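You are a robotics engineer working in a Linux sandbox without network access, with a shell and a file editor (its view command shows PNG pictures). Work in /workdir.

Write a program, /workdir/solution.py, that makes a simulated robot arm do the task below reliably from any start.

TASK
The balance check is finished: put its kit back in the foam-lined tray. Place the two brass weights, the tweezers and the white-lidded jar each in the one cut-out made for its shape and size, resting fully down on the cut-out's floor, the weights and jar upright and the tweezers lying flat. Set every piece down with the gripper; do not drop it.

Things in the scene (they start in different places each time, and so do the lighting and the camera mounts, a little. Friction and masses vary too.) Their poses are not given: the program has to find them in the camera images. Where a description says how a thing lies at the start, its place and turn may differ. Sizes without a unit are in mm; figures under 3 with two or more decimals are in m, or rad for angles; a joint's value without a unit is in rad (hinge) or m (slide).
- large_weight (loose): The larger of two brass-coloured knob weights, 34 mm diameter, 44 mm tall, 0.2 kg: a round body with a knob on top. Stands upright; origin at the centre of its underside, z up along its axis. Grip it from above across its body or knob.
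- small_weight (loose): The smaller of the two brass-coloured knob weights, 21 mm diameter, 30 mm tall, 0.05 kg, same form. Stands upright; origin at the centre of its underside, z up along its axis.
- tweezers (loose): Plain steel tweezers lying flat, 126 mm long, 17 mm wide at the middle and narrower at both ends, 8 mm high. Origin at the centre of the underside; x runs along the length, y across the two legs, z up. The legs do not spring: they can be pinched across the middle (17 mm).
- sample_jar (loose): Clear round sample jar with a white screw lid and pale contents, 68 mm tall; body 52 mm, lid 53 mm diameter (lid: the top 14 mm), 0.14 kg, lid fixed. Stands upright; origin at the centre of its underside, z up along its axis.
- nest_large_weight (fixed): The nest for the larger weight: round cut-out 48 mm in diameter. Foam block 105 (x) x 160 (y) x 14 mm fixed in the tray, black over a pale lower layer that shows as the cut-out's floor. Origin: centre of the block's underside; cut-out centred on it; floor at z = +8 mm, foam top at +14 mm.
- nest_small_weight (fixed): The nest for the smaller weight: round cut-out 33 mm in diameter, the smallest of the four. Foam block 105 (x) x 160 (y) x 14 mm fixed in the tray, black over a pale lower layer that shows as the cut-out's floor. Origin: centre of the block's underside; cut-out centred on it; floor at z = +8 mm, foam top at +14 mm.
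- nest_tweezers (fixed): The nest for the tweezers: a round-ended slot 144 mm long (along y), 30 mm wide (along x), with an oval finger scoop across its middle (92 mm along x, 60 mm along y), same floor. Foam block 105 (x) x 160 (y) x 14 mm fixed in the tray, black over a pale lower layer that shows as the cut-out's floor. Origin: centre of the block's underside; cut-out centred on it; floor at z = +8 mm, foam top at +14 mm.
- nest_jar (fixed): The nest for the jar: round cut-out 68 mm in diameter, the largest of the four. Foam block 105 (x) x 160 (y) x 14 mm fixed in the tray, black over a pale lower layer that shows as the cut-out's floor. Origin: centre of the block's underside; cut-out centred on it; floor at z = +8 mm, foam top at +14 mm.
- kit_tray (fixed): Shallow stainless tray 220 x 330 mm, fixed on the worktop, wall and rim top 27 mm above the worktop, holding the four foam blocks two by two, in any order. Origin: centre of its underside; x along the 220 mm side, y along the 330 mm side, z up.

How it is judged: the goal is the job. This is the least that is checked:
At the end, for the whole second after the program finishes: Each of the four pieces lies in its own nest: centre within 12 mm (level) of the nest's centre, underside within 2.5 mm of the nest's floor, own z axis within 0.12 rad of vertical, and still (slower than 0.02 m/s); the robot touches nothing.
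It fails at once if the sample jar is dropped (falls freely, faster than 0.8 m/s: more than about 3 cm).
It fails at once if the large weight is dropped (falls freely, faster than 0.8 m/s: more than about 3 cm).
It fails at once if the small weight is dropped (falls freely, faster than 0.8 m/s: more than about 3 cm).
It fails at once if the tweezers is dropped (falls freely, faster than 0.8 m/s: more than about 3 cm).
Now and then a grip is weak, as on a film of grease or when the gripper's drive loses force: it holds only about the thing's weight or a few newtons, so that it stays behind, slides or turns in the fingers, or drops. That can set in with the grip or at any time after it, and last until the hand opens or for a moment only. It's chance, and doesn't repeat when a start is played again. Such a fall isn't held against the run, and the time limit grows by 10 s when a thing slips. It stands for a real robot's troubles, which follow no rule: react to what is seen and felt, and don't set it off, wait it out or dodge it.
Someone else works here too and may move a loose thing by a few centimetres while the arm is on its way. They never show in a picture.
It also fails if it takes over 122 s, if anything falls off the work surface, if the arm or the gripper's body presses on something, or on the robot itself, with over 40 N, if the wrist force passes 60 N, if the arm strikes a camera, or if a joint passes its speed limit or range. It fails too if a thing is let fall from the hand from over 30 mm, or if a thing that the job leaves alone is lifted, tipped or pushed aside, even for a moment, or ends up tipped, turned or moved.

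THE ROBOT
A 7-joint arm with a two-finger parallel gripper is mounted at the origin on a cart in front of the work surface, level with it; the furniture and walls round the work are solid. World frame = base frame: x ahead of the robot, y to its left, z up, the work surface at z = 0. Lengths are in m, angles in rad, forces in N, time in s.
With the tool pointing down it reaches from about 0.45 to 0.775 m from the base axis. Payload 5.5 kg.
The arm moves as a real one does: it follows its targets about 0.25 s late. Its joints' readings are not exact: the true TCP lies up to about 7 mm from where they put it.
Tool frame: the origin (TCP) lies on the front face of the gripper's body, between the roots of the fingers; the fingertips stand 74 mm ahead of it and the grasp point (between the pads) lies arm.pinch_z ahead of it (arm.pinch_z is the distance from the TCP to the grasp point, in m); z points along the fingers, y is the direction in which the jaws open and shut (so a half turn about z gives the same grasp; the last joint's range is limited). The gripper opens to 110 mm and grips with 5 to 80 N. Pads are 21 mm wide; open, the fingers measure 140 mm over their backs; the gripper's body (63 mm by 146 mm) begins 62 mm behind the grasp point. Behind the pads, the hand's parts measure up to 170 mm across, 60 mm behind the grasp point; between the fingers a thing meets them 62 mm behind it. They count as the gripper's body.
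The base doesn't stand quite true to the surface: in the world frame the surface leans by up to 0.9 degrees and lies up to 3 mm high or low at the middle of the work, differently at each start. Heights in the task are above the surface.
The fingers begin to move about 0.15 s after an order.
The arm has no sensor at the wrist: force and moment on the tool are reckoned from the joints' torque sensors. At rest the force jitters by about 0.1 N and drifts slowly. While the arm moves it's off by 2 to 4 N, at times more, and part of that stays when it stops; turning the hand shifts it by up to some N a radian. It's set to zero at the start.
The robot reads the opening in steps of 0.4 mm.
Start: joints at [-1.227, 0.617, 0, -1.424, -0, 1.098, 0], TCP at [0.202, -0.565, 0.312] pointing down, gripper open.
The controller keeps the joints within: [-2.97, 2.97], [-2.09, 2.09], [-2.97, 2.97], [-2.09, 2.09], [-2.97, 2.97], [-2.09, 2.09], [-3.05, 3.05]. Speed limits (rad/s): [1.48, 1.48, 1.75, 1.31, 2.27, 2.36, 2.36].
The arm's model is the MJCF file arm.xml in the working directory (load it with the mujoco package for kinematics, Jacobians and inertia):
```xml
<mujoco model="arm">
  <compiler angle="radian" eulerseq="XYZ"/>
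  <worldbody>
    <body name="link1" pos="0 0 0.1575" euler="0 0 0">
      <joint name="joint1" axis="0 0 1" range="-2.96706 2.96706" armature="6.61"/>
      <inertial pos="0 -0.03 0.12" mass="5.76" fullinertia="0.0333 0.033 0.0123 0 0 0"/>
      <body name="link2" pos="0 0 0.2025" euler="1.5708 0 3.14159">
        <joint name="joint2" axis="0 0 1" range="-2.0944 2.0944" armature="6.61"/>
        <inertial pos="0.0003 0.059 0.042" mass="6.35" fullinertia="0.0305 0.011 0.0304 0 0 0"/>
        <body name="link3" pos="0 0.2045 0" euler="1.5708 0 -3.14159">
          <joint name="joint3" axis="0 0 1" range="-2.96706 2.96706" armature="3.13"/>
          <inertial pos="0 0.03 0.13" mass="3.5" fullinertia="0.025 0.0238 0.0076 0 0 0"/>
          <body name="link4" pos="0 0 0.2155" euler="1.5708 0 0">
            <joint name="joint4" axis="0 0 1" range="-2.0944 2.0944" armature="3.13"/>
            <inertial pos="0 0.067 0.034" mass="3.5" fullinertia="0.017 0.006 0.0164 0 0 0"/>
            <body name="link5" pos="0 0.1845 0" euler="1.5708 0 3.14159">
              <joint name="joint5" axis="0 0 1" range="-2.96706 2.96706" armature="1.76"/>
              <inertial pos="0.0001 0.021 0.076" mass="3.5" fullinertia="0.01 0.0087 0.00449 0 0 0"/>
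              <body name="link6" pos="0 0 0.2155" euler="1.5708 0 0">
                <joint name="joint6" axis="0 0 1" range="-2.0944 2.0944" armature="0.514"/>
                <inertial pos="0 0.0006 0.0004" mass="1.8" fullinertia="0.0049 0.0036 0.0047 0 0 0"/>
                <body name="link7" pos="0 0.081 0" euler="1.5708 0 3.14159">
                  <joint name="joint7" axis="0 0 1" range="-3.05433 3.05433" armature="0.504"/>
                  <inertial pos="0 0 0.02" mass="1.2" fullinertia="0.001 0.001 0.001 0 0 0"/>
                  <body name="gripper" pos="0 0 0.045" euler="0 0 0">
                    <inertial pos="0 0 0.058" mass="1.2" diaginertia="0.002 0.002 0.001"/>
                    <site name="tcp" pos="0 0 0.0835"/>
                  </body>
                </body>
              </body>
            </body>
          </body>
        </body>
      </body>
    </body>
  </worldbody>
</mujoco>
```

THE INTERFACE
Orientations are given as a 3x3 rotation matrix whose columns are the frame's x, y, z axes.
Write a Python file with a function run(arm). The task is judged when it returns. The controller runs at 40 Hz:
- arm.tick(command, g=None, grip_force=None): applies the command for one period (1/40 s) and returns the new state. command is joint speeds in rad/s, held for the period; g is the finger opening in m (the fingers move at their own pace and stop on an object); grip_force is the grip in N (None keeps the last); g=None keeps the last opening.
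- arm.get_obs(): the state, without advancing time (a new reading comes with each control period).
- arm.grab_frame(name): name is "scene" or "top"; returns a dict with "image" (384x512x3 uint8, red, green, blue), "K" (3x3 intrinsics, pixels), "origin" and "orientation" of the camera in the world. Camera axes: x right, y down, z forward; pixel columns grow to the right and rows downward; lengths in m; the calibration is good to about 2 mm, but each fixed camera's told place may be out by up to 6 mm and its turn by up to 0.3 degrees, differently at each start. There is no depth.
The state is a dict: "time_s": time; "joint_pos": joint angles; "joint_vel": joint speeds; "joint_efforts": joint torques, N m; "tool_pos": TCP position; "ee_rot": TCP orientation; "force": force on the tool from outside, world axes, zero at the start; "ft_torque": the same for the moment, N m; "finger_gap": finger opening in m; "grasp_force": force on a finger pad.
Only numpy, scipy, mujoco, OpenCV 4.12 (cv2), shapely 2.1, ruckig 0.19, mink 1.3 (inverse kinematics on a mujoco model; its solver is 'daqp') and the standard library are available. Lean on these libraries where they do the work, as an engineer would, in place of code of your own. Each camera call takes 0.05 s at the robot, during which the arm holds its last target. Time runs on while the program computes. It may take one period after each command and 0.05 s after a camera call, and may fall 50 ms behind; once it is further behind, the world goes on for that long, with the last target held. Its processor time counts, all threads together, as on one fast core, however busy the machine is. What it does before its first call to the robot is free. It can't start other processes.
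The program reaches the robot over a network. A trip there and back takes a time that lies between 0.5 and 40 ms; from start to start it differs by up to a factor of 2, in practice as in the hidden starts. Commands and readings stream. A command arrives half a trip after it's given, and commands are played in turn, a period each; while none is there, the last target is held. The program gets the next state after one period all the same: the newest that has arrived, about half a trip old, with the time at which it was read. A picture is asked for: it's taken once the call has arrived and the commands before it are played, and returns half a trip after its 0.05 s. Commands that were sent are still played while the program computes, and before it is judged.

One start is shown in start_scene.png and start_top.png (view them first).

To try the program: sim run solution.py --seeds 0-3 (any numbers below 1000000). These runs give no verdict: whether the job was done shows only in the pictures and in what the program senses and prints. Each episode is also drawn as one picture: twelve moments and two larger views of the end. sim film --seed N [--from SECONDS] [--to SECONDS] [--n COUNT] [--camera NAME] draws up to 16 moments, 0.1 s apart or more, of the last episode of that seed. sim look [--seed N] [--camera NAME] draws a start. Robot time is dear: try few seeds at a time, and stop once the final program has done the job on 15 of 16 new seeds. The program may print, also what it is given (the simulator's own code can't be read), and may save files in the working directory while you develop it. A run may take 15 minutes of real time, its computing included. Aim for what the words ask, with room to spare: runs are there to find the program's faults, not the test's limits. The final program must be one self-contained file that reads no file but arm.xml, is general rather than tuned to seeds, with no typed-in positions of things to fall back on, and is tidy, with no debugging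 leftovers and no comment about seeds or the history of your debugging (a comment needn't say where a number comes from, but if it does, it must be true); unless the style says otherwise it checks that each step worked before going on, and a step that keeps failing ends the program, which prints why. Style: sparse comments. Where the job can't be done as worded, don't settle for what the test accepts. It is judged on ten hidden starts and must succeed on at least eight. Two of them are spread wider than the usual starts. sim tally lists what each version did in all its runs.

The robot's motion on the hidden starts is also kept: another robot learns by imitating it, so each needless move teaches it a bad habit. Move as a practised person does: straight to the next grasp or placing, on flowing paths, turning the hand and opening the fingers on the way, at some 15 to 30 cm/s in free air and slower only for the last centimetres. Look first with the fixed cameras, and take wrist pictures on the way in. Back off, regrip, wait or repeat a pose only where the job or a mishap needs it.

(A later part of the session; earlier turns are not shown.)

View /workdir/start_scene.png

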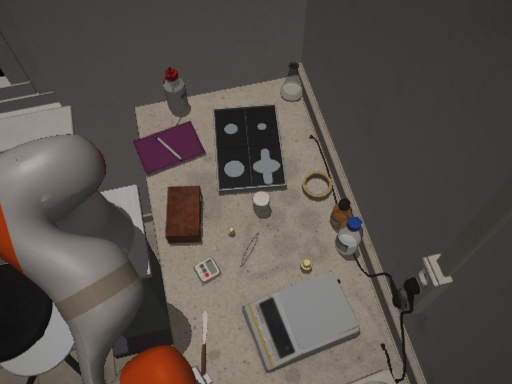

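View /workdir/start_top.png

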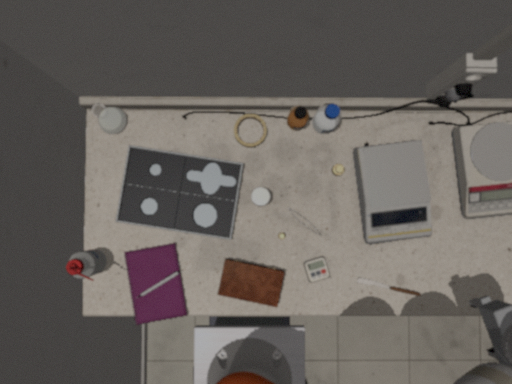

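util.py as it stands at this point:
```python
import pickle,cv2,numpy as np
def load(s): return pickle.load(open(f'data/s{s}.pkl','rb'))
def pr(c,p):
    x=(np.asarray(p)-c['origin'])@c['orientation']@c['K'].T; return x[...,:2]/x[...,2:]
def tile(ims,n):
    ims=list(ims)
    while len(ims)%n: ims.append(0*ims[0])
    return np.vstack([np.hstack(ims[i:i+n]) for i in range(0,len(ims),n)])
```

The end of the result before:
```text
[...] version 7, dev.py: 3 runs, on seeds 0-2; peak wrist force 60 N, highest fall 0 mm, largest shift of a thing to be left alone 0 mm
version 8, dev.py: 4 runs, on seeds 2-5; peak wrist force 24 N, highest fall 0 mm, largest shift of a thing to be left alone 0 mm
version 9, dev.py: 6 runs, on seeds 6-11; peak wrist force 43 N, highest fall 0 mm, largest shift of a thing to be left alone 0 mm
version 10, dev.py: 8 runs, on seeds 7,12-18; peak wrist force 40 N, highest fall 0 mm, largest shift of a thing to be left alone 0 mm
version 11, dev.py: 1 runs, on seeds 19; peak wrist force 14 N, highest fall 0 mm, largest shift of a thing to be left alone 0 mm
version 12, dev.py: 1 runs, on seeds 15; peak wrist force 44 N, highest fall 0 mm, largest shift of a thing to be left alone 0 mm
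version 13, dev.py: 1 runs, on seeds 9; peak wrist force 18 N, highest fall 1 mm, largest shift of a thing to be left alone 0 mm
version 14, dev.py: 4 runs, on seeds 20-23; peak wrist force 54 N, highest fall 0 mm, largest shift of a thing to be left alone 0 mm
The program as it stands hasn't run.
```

```bash
cd /workdir; sed -n 300,395p ctl.py; cat o.txt | head -150
```

```bash
cd /workdir; cat > v.py <<'E'
from util import *
import sys
ims=[]
for s in map(int,sys.argv[1:]):
    log,fr=pickle.load(open(f'data/r{s}.pkl','rb'))
    ims+= [cv2.resize(fr[k][2]['image'][...,::-1],None,fx=1.7,fy=1.7,interpolation=cv2.INTER_CUBIC) for k in (0,2)]
cv2.imwrite('z.png',tile(ims,2))
E
python v.py 20 21
```

View /workdir/z.png

```text
# ---------------------------------------------------------------- the job

class Job:
    def __init__(self, arm):
        self.robot = Robot(arm)
        scene = View([arm.grab_frame("scene") for _ in range(2)])
        self.bench = Bench(scene, View([arm.grab_frame("top")]))
        self.drift = Field([0, 0], 0.008, 0.002, 0.0006)      # where the hand is seen, less where its joints put it
        self.level = Field([0.002], 0.0026, 0.0033, 0.0008)   # height of the worktop by the joints' readings
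        self.leave = 0.0                                      # fingertip height from which it may move sideways

    # ---- seeing

    def to_arm(self, point):
        there = self.bench.scene.slide(point, point[2] + self.level.at(point)[0])
        return there - np.r_[self.drift.at(point), 0]

    def arm_solids(self):
        shift = np.r_[self.drift.at(self.robot.tip), 0]
        return [solid + shift for solid in self.robot.solids()]

    def look(self):
        """Takes a scene picture and learns from the hand in it."""
        frame, tcp, rot = self.robot.picture("scene")
        view = View([frame], self.bench.scene)
        terms, expected = Field.terms(tcp), tcp + np.r_[self.drift.at(tcp), 0]
        if found := find_hand(view, expected, rot, min(3 + 600 * self.drift.doubt(terms), 6.5)):
            shift, error = found
            seen = view.unproject(view.project(expected) + shift, tcp[2])
            speed = np.hypot(np.linalg.norm(self.robot.xy.vel), self.robot.z.vel[0])
            self.drift.learn(terms, (seen - tcp)[:2], 0.0003 + 0.0028 * error + 0.003 * speed)
            LOG('  hand', np.round(tcp*1e3), 'd', np.round((seen-tcp)[:2]*1e3,1), 'v %.2f'%speed)
        if not found: LOG('  no hand')
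        return view

    def look_down(self):
        return View([self.robot.picture("top")[0]], self.bench.top)

    def in_sight(self, view, piece, solids=()):
        distance = np.linalg.norm(piece.pos - view.origin)
        nearer = [self.bench.solid(p, 0) for p in self.bench.kit[1:] if np.linalg.norm(p.pos - view.origin) < distance]
        return view.share_seen(outline(piece), [*solids, *nearer]) > (0.88 if piece.drums else 0.78)

    def viewing_height(self, piece, angles, gap):
        """Lowest fingertip height over a piece at which the scene camera sees it."""
        rot = attitude(angles)
        for z in piece.pos[2] + piece.height + np.arange(0.005, 0.12, 0.005):
            if self.in_sight(self.bench.scene, piece, hand_solids(np.r_[piece.pos[:2], z], rot, gap)):
                break
        return z

    def to_confirm(self, view, solids):
        return [p for p in self.bench.kit if p.stowed and not p.confirmed and self.in_sight(view, p, solids)]

    def confirm(self, view, pieces, solids):
        """Marks those of the pieces that are seen seated in their cut-outs."""
        for piece in pieces:
            pos, angle, quality = self.bench.search([view], piece, piece.nest, 0.015, FLOOR, solids)
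            play = 0.004 if piece.doubtful else piece.nest_radius - piece.width / 2 + 0.002
            straight = piece.drums or abs(half_turn_wrap(angle - piece.angle)) < 0.2
            piece.confirmed = bool(quality > 0.7 * MIN_QUALITY and straight and np.linalg.norm(pos - piece.nest) < play)
            LOG('  check', piece.name, 'top' if view.origin is self.bench.top.origin else 'scene', np.round((pos-piece.nest)[:2]*1e3,1), '%.3f q %.2f'%(half_turn_wrap(angle-piece.angle), quality), piece.confirmed)

    def has_moved(self, view, piece, solids):
        """Looks for a loose piece near its last place and updates that. None if it is not seen."""
        pos, angle, quality = self.bench.relocate([view], piece, piece.pos, 0.055, solids)
        turned = not piece.drums and abs(half_turn_wrap(angle - piece.angle)) > 0.1
        if turned:
            unmoved = self.bench.search([view], piece, piece.pos, 0, piece.pos[2], solids, piece.angle)[2]
            if unmoved > max(0.2, 0.6 * quality):
                return False
        moved = turned or np.linalg.norm(pos - piece.pos) > 0.006
        LOG('  relook', piece.name, np.round((pos-piece.pos)*1e3,1), '%.3f q %.2f'%(angle-piece.angle, quality), 'tipz %.3f'%self.robot.tip[2])
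        if quality < MIN_QUALITY * (0.7 if moved else 0.4):
            return None
        if moved or (piece.drums and self.in_sight(view, piece, solids)):
            piece.pos, piece.angle = pos, angle
        return bool(moved)

    def loose_in_sight(self, view, solids):
        return [p for p in self.bench.kit if not p.stowed and self.in_sight(view, p, solids)]

    def way_changed(self, piece):
        """The last look before a grasp: whether the piece or a neighbour has been moved."""
        view, solids = self.look(), self.arm_solids()
        moved = self.has_moved(view, piece, solids)
        if moved is None and (piece.drums or piece.tries):
            self.robot.stop_sinking()
            raise Lost(f"lost sight of the {piece.name}")
        neighbours = [p for p in self.loose_in_sight(view, solids)
                      if p is not piece and p.drums and np.linalg.norm(p.pos - piece.pos) < 0.11]
        if moved or not any([self.has_moved(view, p, solids) for p in neighbours]):
            return bool(moved)
        tip = piece.pos + piece.grip_height * UP
        return clearance(self.bench.obstacles(piece), tip, self.robot.angles.goal[0], self.robot.opening) < 0.008

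seed 20: ran (1.72 s, 0.27 s of it while the program computed)
  peaks (forces smoothed over 0.04 s; joint_speed as a share of its limit): {'wrist_N': 0.03, 'joint_speed': 0.0}
  printed:
    0.00 e 729, in __init__
        self.bench = Bench(scene, View([arm.grab_frame("top")]))
                     ~~~~~^^^^^^^^^^^^^^^^^^^^^^^^^^^^^^^^^^^^^^
      File "/workdir/dev.py", line 446, in __init__
        self.accept(tweezers, find_tweezers(scene, lines, ignore, WORK_CENTRE, WORK_HALF, 0,
        ~~~~~~~~~~~^^^^^^^^^^^^^^^^^^^^^^^^^^^^^^^^^^^^^^^^^^^^^^^^^^^^^^^^^^^^^^^^^^^^^^^^^
                                            lambda xy: self.has_room(xy) & ~self.in_tray(xy, 0.028)))
                                            ^^^^^^^^^^^^^^^^^^^^^^^^^^^^^^^^^^^^^^^^^^^^^^^^^^^^^^^^^
      File "/workdir/dev.py", line 457, in accept
        raise GiveUp(f"cannot find the {piece.name}")
    program.GiveUp: cannot find the tweezers
    
    saved 3404783
seed 21: stopped at 28.76 s: the arm or the gripper's body pressed on something with over 40 N (gripper body/arm wrist3 on balance_b_c5) (28.76 s, 0.51 s of it while the program computed)
  peaks (forces smoothed over 0.04 s; joint_speed as a share of its limit): {'wrist_N': 54.07, 'joint_speed': 0.83}
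  printed:
    0.00 approach jar [555. -16.   0.] [-0.05  0.    0.  ] room 0.040 look 0.110
    3.31   hand [552. -24. 187.] d [-0.9  5.8] v 0.16
    3.31   relook jar [0.  0.3 0. ] 0.000 q 1.05 tipz 0.106
    3.31   relook small weight [-0.1  0.  -0. ] 0.000 q 0.81 tipz 0.106
    4.04   hand [556. -22. 105.] d [-1.1  5.4] v 0.00
    4.22   grip gap 50.3 f 14.4
    4.22 stow held [-0.2 -0.2 28. ] aside -0.2 yaw -0.05 room 0.114
    5.59   hand [587. 140. 152.] d [0.3 5.8] v 0.12
    7.17   touch push 12.5 dz -1.7 v 0.009 tipz 39.8
    7.29   hand [588. 150. 114.] d [0.2 5.9] v 0.00
    7.29   relook tweezers [ 0.2 -0.   0. ] -0.001 q 0.72 tipz 0.040
    7.29   relook large weight [-0. -0.  0.] 0.000 q 0.84 tipz 0.040
    7.29   relook small weight [0.  0.1 0. ] 0.000 q 0.81 tipz 0.040
    7.42 approach large weight [ 412. -102.    0.] [1.26 0.   0.  ] room 0.020 look 0.176
    9.31   hand [422. -98. 255.] d [-1.   6.6] v 0.11
    9.31   relook large weight [-0.  0.  0.] 0.000 q 0.84 tipz 0.178
    10.63   hand [ 413. -108.   88.] d [-2.4  4.3] v 0.00
    10.63   check jar scene [0.8 1.1] -1.408 q 1.05 True
    10.81   grip gap 32.9 f 15.0
    10.81 stow held [-0.6 -0.9 11. ] aside 0.3 yaw 0.08 room 0.013
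    13.18   hand [610. 303. 153.] d [0.9 7. ] v 0.16
    15.73   touch push 10.7 dz -4.1 v 0.009 tipz 20.4
    15.87   hand [613. 310.  94.] d [0.6 5.9] v 0.00
    15.87   relook tweezers [ 0.2 -0.1  0. ] -0.003 q 0.71 tipz 0.020
    15.87   relook small weight [-0. -0.  0.] 0.000 q 0.81 tipz 0.020
    15.99 approach small weight [ 619. -103.   -0.] [-0.18  0.    0.  ] room 0.029 look 0.072
    18.64   hand [ 621. -109.  151.] d [-0.5  5.4] v 0.16
    18.64   relook small weight [0.3 0.7 0. ] 0.000 q 0.79 tipz 0.069
    19.24   hand [ 620. -108.   87.] d [-0.5  5. ] v 0.00
    19.30   check large weight top [-2.2 -6.4] -1.408 q 0.64 True
    19.43   grip gap 19.5 f 15.0
    19.43 stow held [ 0.2 -0.2 10. ] aside -0.2 yaw -0.18 room 0.021
    21.70   hand [511. 320. 140.] d [0.6 6.4] v 0.13
    23.93   touch push 9.4 dz -2.1 v 0.009 tipz 21.4
    24.05   hand [508. 328.  95.] d [0.6 6.1] v 0.00
    24.05   relook tweezers [ 0.4 -0.1  0. ] 0.002 q 0.72 tipz 0.022
    24.18 approach tweezers [ 606. -256.    0.] [-1.55  0.    0.  ] room -0.024 look 0.140
    27.01   hand [ 606. -249.  219.] d [-1.7  4.8] v 0.11
    27.01   relook tweezers [-6.5 -0.6  0. ] -0.023 q 0.57 tipz 0.142
    27.01 approach tweezers [ 600. -257.    0.] [-1.57  0.    0.  ] room -0.025 look 0.140
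    27.86   hand [ 603. -258.  219.] d [-2.2  3.4] v 0.10
    27.86   relook tweezers [3.  0.5 0. ] 0.016 q 0.50 tipz 0.143
    saved 3792598
seed 22: ran (41.87 s, 0.57 s of it while the program computed)
  peaks (forces smoothed over 0.04 s; joint_speed as a share of its limit): {'wrist_N': 16.06, 'joint_speed': 0.78}
  printed:
    0.00 approach jar [ 436. -119.    0.] [0.21 0.   0.  ] room 0.022 look 0.120
    2.74   hand [ 432. -129.  199.] d [-11.1   1.4] v 0.16
    2.74   relook jar [-0.  -0.4  0. ] 0.000 q 0.78 tipz 0.117
    3.55   hand [ 446. -122.  105.] d [-10.6   1.5] v 0.00
    3.73   grip gap 51.0 f 15.1
    3.73 stow held [ 0.2  0.1 28. ] aside 0.0 yaw 0.08 room 0.036
    5.55   hand [487. 150. 146.] d [-8.7 -1.4] v 0.10
    7.28   touch push 14.9 dz -1.6 v 0.009 tipz 39.9
    7.40   hand [487. 157. 114.] d [-8.6 -1.3] v 0.00
    7.40   relook tweezers [-0.5  0.   0. ] 0.004 q 0.74 tipz 0.040
    7.40   relook large weight [-0.1  0.1  0. ] 0.000 q 0.81 tipz 0.040
    7.40   relook small weight [-0. -0. -0.] 0.000 q 0.67 tipz 0.040
    7.53 approach large weight [ 648. -122.    0.] [1.52 0.   0.  ] room 0.023 look 0.156
    9.52   hand [ 654. -115.  234.] d [-9.7 -0.4] v 0.15
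    9.52   relook large weight [0.1 0.1 0. ] 0.000 q 0.84 tipz 0.155
    10.67   hand [ 658. -123.   88.] d [-12.6  -1.4] v 0.00
    10.72   check jar top [-3.9 -3. ] 1.510 q 0.89 True
    10.84   grip gap 32.9 f 15.0
    10.84 stow held [-1.2 -0.7 11. ] aside 1.2 yaw 2.70 room 0.016
    11.19 SLIP gap 30.8 f 11.7 [-0.  0. 16.]
    11.32   touch push 12.7 dz 29.7 v 0.025 tipz 42.7
    11.45   hand [ 658. -123.  115.] d [-10.8  -0.9] v 0.00
    11.45   relook tweezers [-0.   0.3  0. ] -0.003 q 0.47 tipz 0.041
    11.45   relook small weight [0.1 0.3 0. ] 0.000 q 0.81 tipz 0.041
    11.6 s: the grip on the large weight gave way
    11.60 approach large weight [ 648. -122.    0.] [1.52 0.   0.  ] room 0.023 look 0.156
    12.45   hand [ 660. -122.  215.] d [-9.7 -0.4] v 0.05
    12.45   relook large weight [-1.  -2.3  0. ] 0.000 q 0.82 tipz 0.147
    13.80   hand [ 658. -124.   88.] d [-12.1  -1.3] v 0.00
    13.97   grip gap 32.9 f 15.0
    13.97 stow held [-0.4 -0.2 11. ] aside 0.4 yaw 2.70 room 0.016
    16.48   hand [584. 315. 139.] d [-6.6 -3.4] v 0.13
    18.68   touch push 8.4 dz -1.8 v 0.009 tipz 22.7
    18.81   hand [581. 324.  97.] d [-6.9 -3.9] v 0.00
    18.81   relook tweezers [-0.5  0.1  0. ] 0.003 q 0.75 tipz 0.023
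    18.81   relook small weight [ 0.  -0.2  0. ] 0.000 q 0.67 tipz 0.023
    18.93 approach small weight [ 440. -249.   -0.] [2.83 0.   0.  ] room 0.019 look 0.072
    21.83   hand [ 455. -244.  151.] d [-9.6  1.7] v 0.16
    21.83   relook small weight [-0. -0.  0.] 0.000 q 0.81 tipz 0.070
    22.44   hand [ 451. -251.   87.] d [-10.1   2.2] v 0.00
    22.44   check large weight scene [-1.2 -2.6] 1.510 q 0.79 True
    22.62   grip gap 19.5 f 15.0
    22.62 stow held [ 0.6  0.1 10. ] aside -0.3 yaw 2.83 room 0.022
    24.84   hand [590. 155. 135.] d [-7.8 -2.6] v 0.10
    27.12   touch push 10.8 dz -2.5 v 0.009 tipz 21.0
    27.24   hand [593. 164.  95.] d [-8.  -2.5] v 0.00
    27.24   relook tweezers [-0.4  0.1  0. ] 0.000 q 0.74 tipz 0.021
    27.37 approach tweezers [ 589. -234.    0.] [1.19 0.   0.  ] room 0.001 look 0.140
    29.50   hand [ 600. -223.  218.] d [-10.1   0.5] v 0.13
    29.50   relook tweezers [-0.4  0.   0. ] 0.003 q 0.55 tipz 0.141
    31.98   touch push 9.4 dz -1.6 v 0.006 tipz 2.4
    32.10   hand [ 599. -235.   77.] d [-11.3   0.5] v 0.00
    32.15   check small weight top [-3.7 -6.6] 1.510 q 0.30 True
    32.25   grip gap 17.0 f 15.0
    32.25 stow held [-0.   0.1  2. ] aside 0.1 yaw 0.06 room 0.023
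    35.26   hand [478. 310. 167.] d [-7.1 -4. ] v 0.16
    37.31   touch push 10.8 dz -3.4 v 0.009 tipz 12.0
    37.43   hand [475. 319.  86.] d [-7.3 -2.6] v 0.00
    38.31   hand [475. 319. 145.] d [-6.9 -2.9] v 0.00
    38.31   check tweezers scene [-2.  -3.6] 0.008 q 0.57 True
    All four pieces are in their cut-outs.
    38.31 DONE
    TOP jar [-3.5 -1.9] 0.88
    TOP large weight [-1.9 -5.8] 0.40
    TOP small weight [-3.6 -6.3] 0.30
    saved 3526808
seed 23: ran (33.56 s, 0.51 s of it while the program computed)
  peaks (forces smoothed over 0.04 s; joint_speed as a share of its limit): {'wrist_N': 21.88, 'joint_speed': 0.87}; upsets: ['sample_jar was moved 27 mm at 1.8 s']
  printed:
    0.00 approach tweezers [ 385. -238.    0.] [1.02 0.   0.  ] room 0.037 look 0.140
    2.29   hand [ 382. -246.  217.] d [-5.   3.3] v 0.16
    2.29   relook tweezers [10.  -2.8  0. ] -0.095 q 0.47 tipz 0.136
    2.29 approach tweezers [ 395. -241.    0.] [0.93 0.   0.  ] room 0.033 look 0.140
    2.68   hand [ 389. -241.  209.] d [-5.4  2.8] v 0.08
    2.68   relook tweezers [-3.9  3.3  0. ] 0.002 q 0.51 tipz 0.139
    4.81   touch push 16.7 dz 2.1 v 0.006 tipz 6.1
    4.93   hand [ 400. -244.   80.] d [-4.7  2.7] v 0.00
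    5.11   grip gap 17.0 f 14.9
    5.11 stow held [0.3 1.2 2.1] aside 0.5 yaw -0.16 room 0.023
    7.39   hand [486. 135. 129.] d [-2.5  0.9] v 0.13
    8.99   touch push 11.3 dz -0.7 v 0.009 tipz 15.6
    9.12   hand [485. 145.  89.] d [-2.6 -0.4] v 0.00
    9.12   relook jar [21.2 16.8  0. ] 0.000 q 1.02 tipz 0.016
    9.12   relook large weight [-0.1  0.   0. ] 0.000 q 0.82 tipz 0.016
    9.12   relook small weight [-0.1  0.  -0. ] 0.000 q 0.80 tipz 0.016
```

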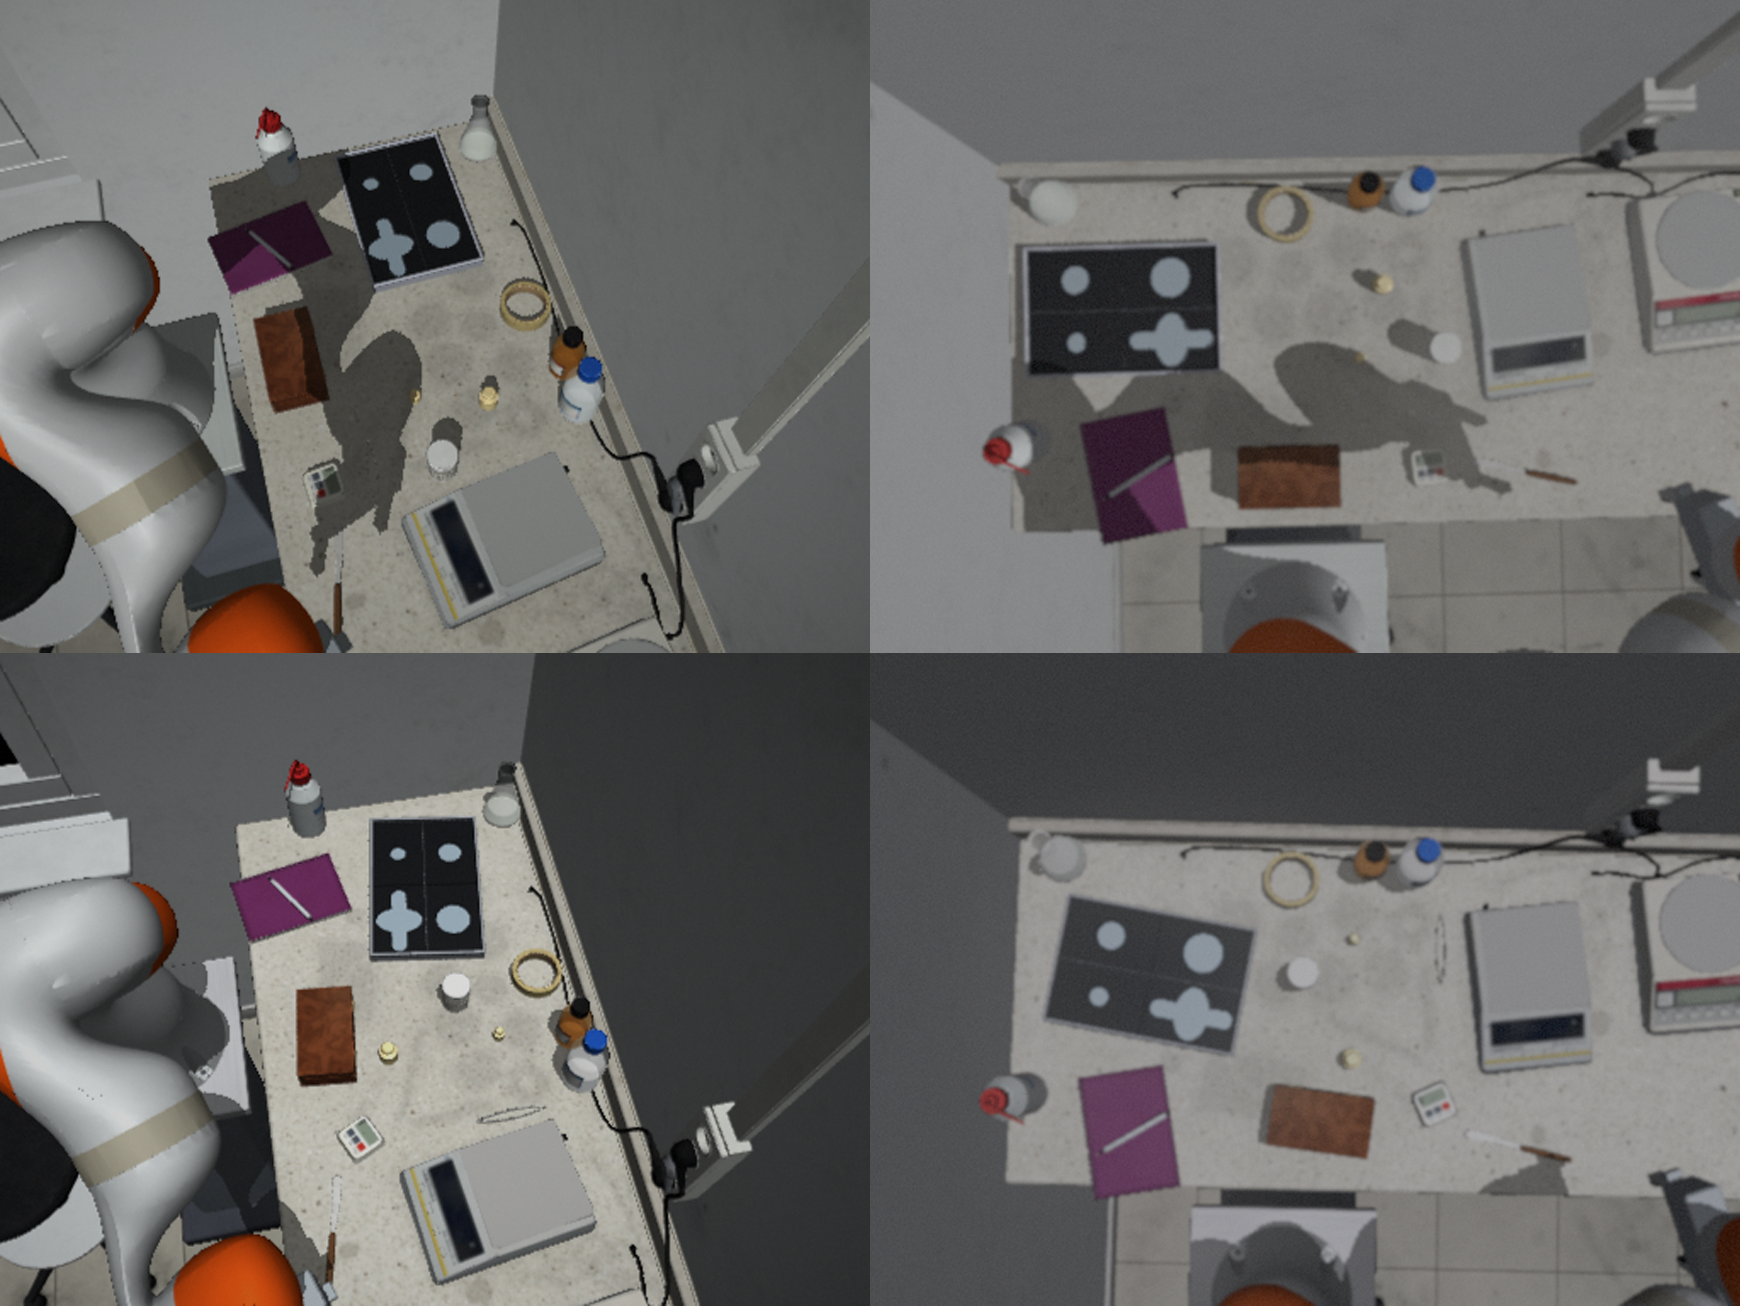

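```bash
cd /workdir; cat > u1.py <<'E'
from util import *
exec(open('vis.py').read()+open('ctl.py').read())
log,fr=pickle.load(open('data/r20.pkl','rb'))
Bench.accept=staticmethod(lambda p,f:(print(p.name,f),setattr(p,'pos',f[0]),setattr(p,'angle',f[1])))
b=Bench(View([fr[0][2],fr[1][2]]),View([fr[2][2]]))
g=Grid((.45,-.15),.15,.0007)
ims=[]
for V in (b.scene,b.top):
    L=V.plan(V.light,g,.003); Y=V.plan(V.yellow,g,.003)
    ims+=[ramp(L,-1.1,-.5),ramp(Y,-.08,.08),V.plan(thin_lines(V,b.tray_mask).astype('f4'),g,.003)]
ims.append(b.scene.plan(b.clutter.astype('f4'),g,.003))
cv2.imwrite('z.png',tile([(i[::-1,::-1]*255).astype('u1') for i in ims],3))
E
python u1.py
```

View /workdir/z.png

```text
jar (array([ 0.48210483, -0.26150522,  0.        ]), 0.0, 0.9424205303192138)
large weight (array([ 0.59580138, -0.16404086,  0.        ]), 0.0, 0.7968389987945557)
small weight (array([ 0.47066228, -0.12337535,  0.        ]), 0.0, 0.7956094741821289)
tweezers (array([ 0.31794349, -0.20404251,  0.        ]), np.float64(-0.01751212314137418), np.float64(0.31338788612330726))
```

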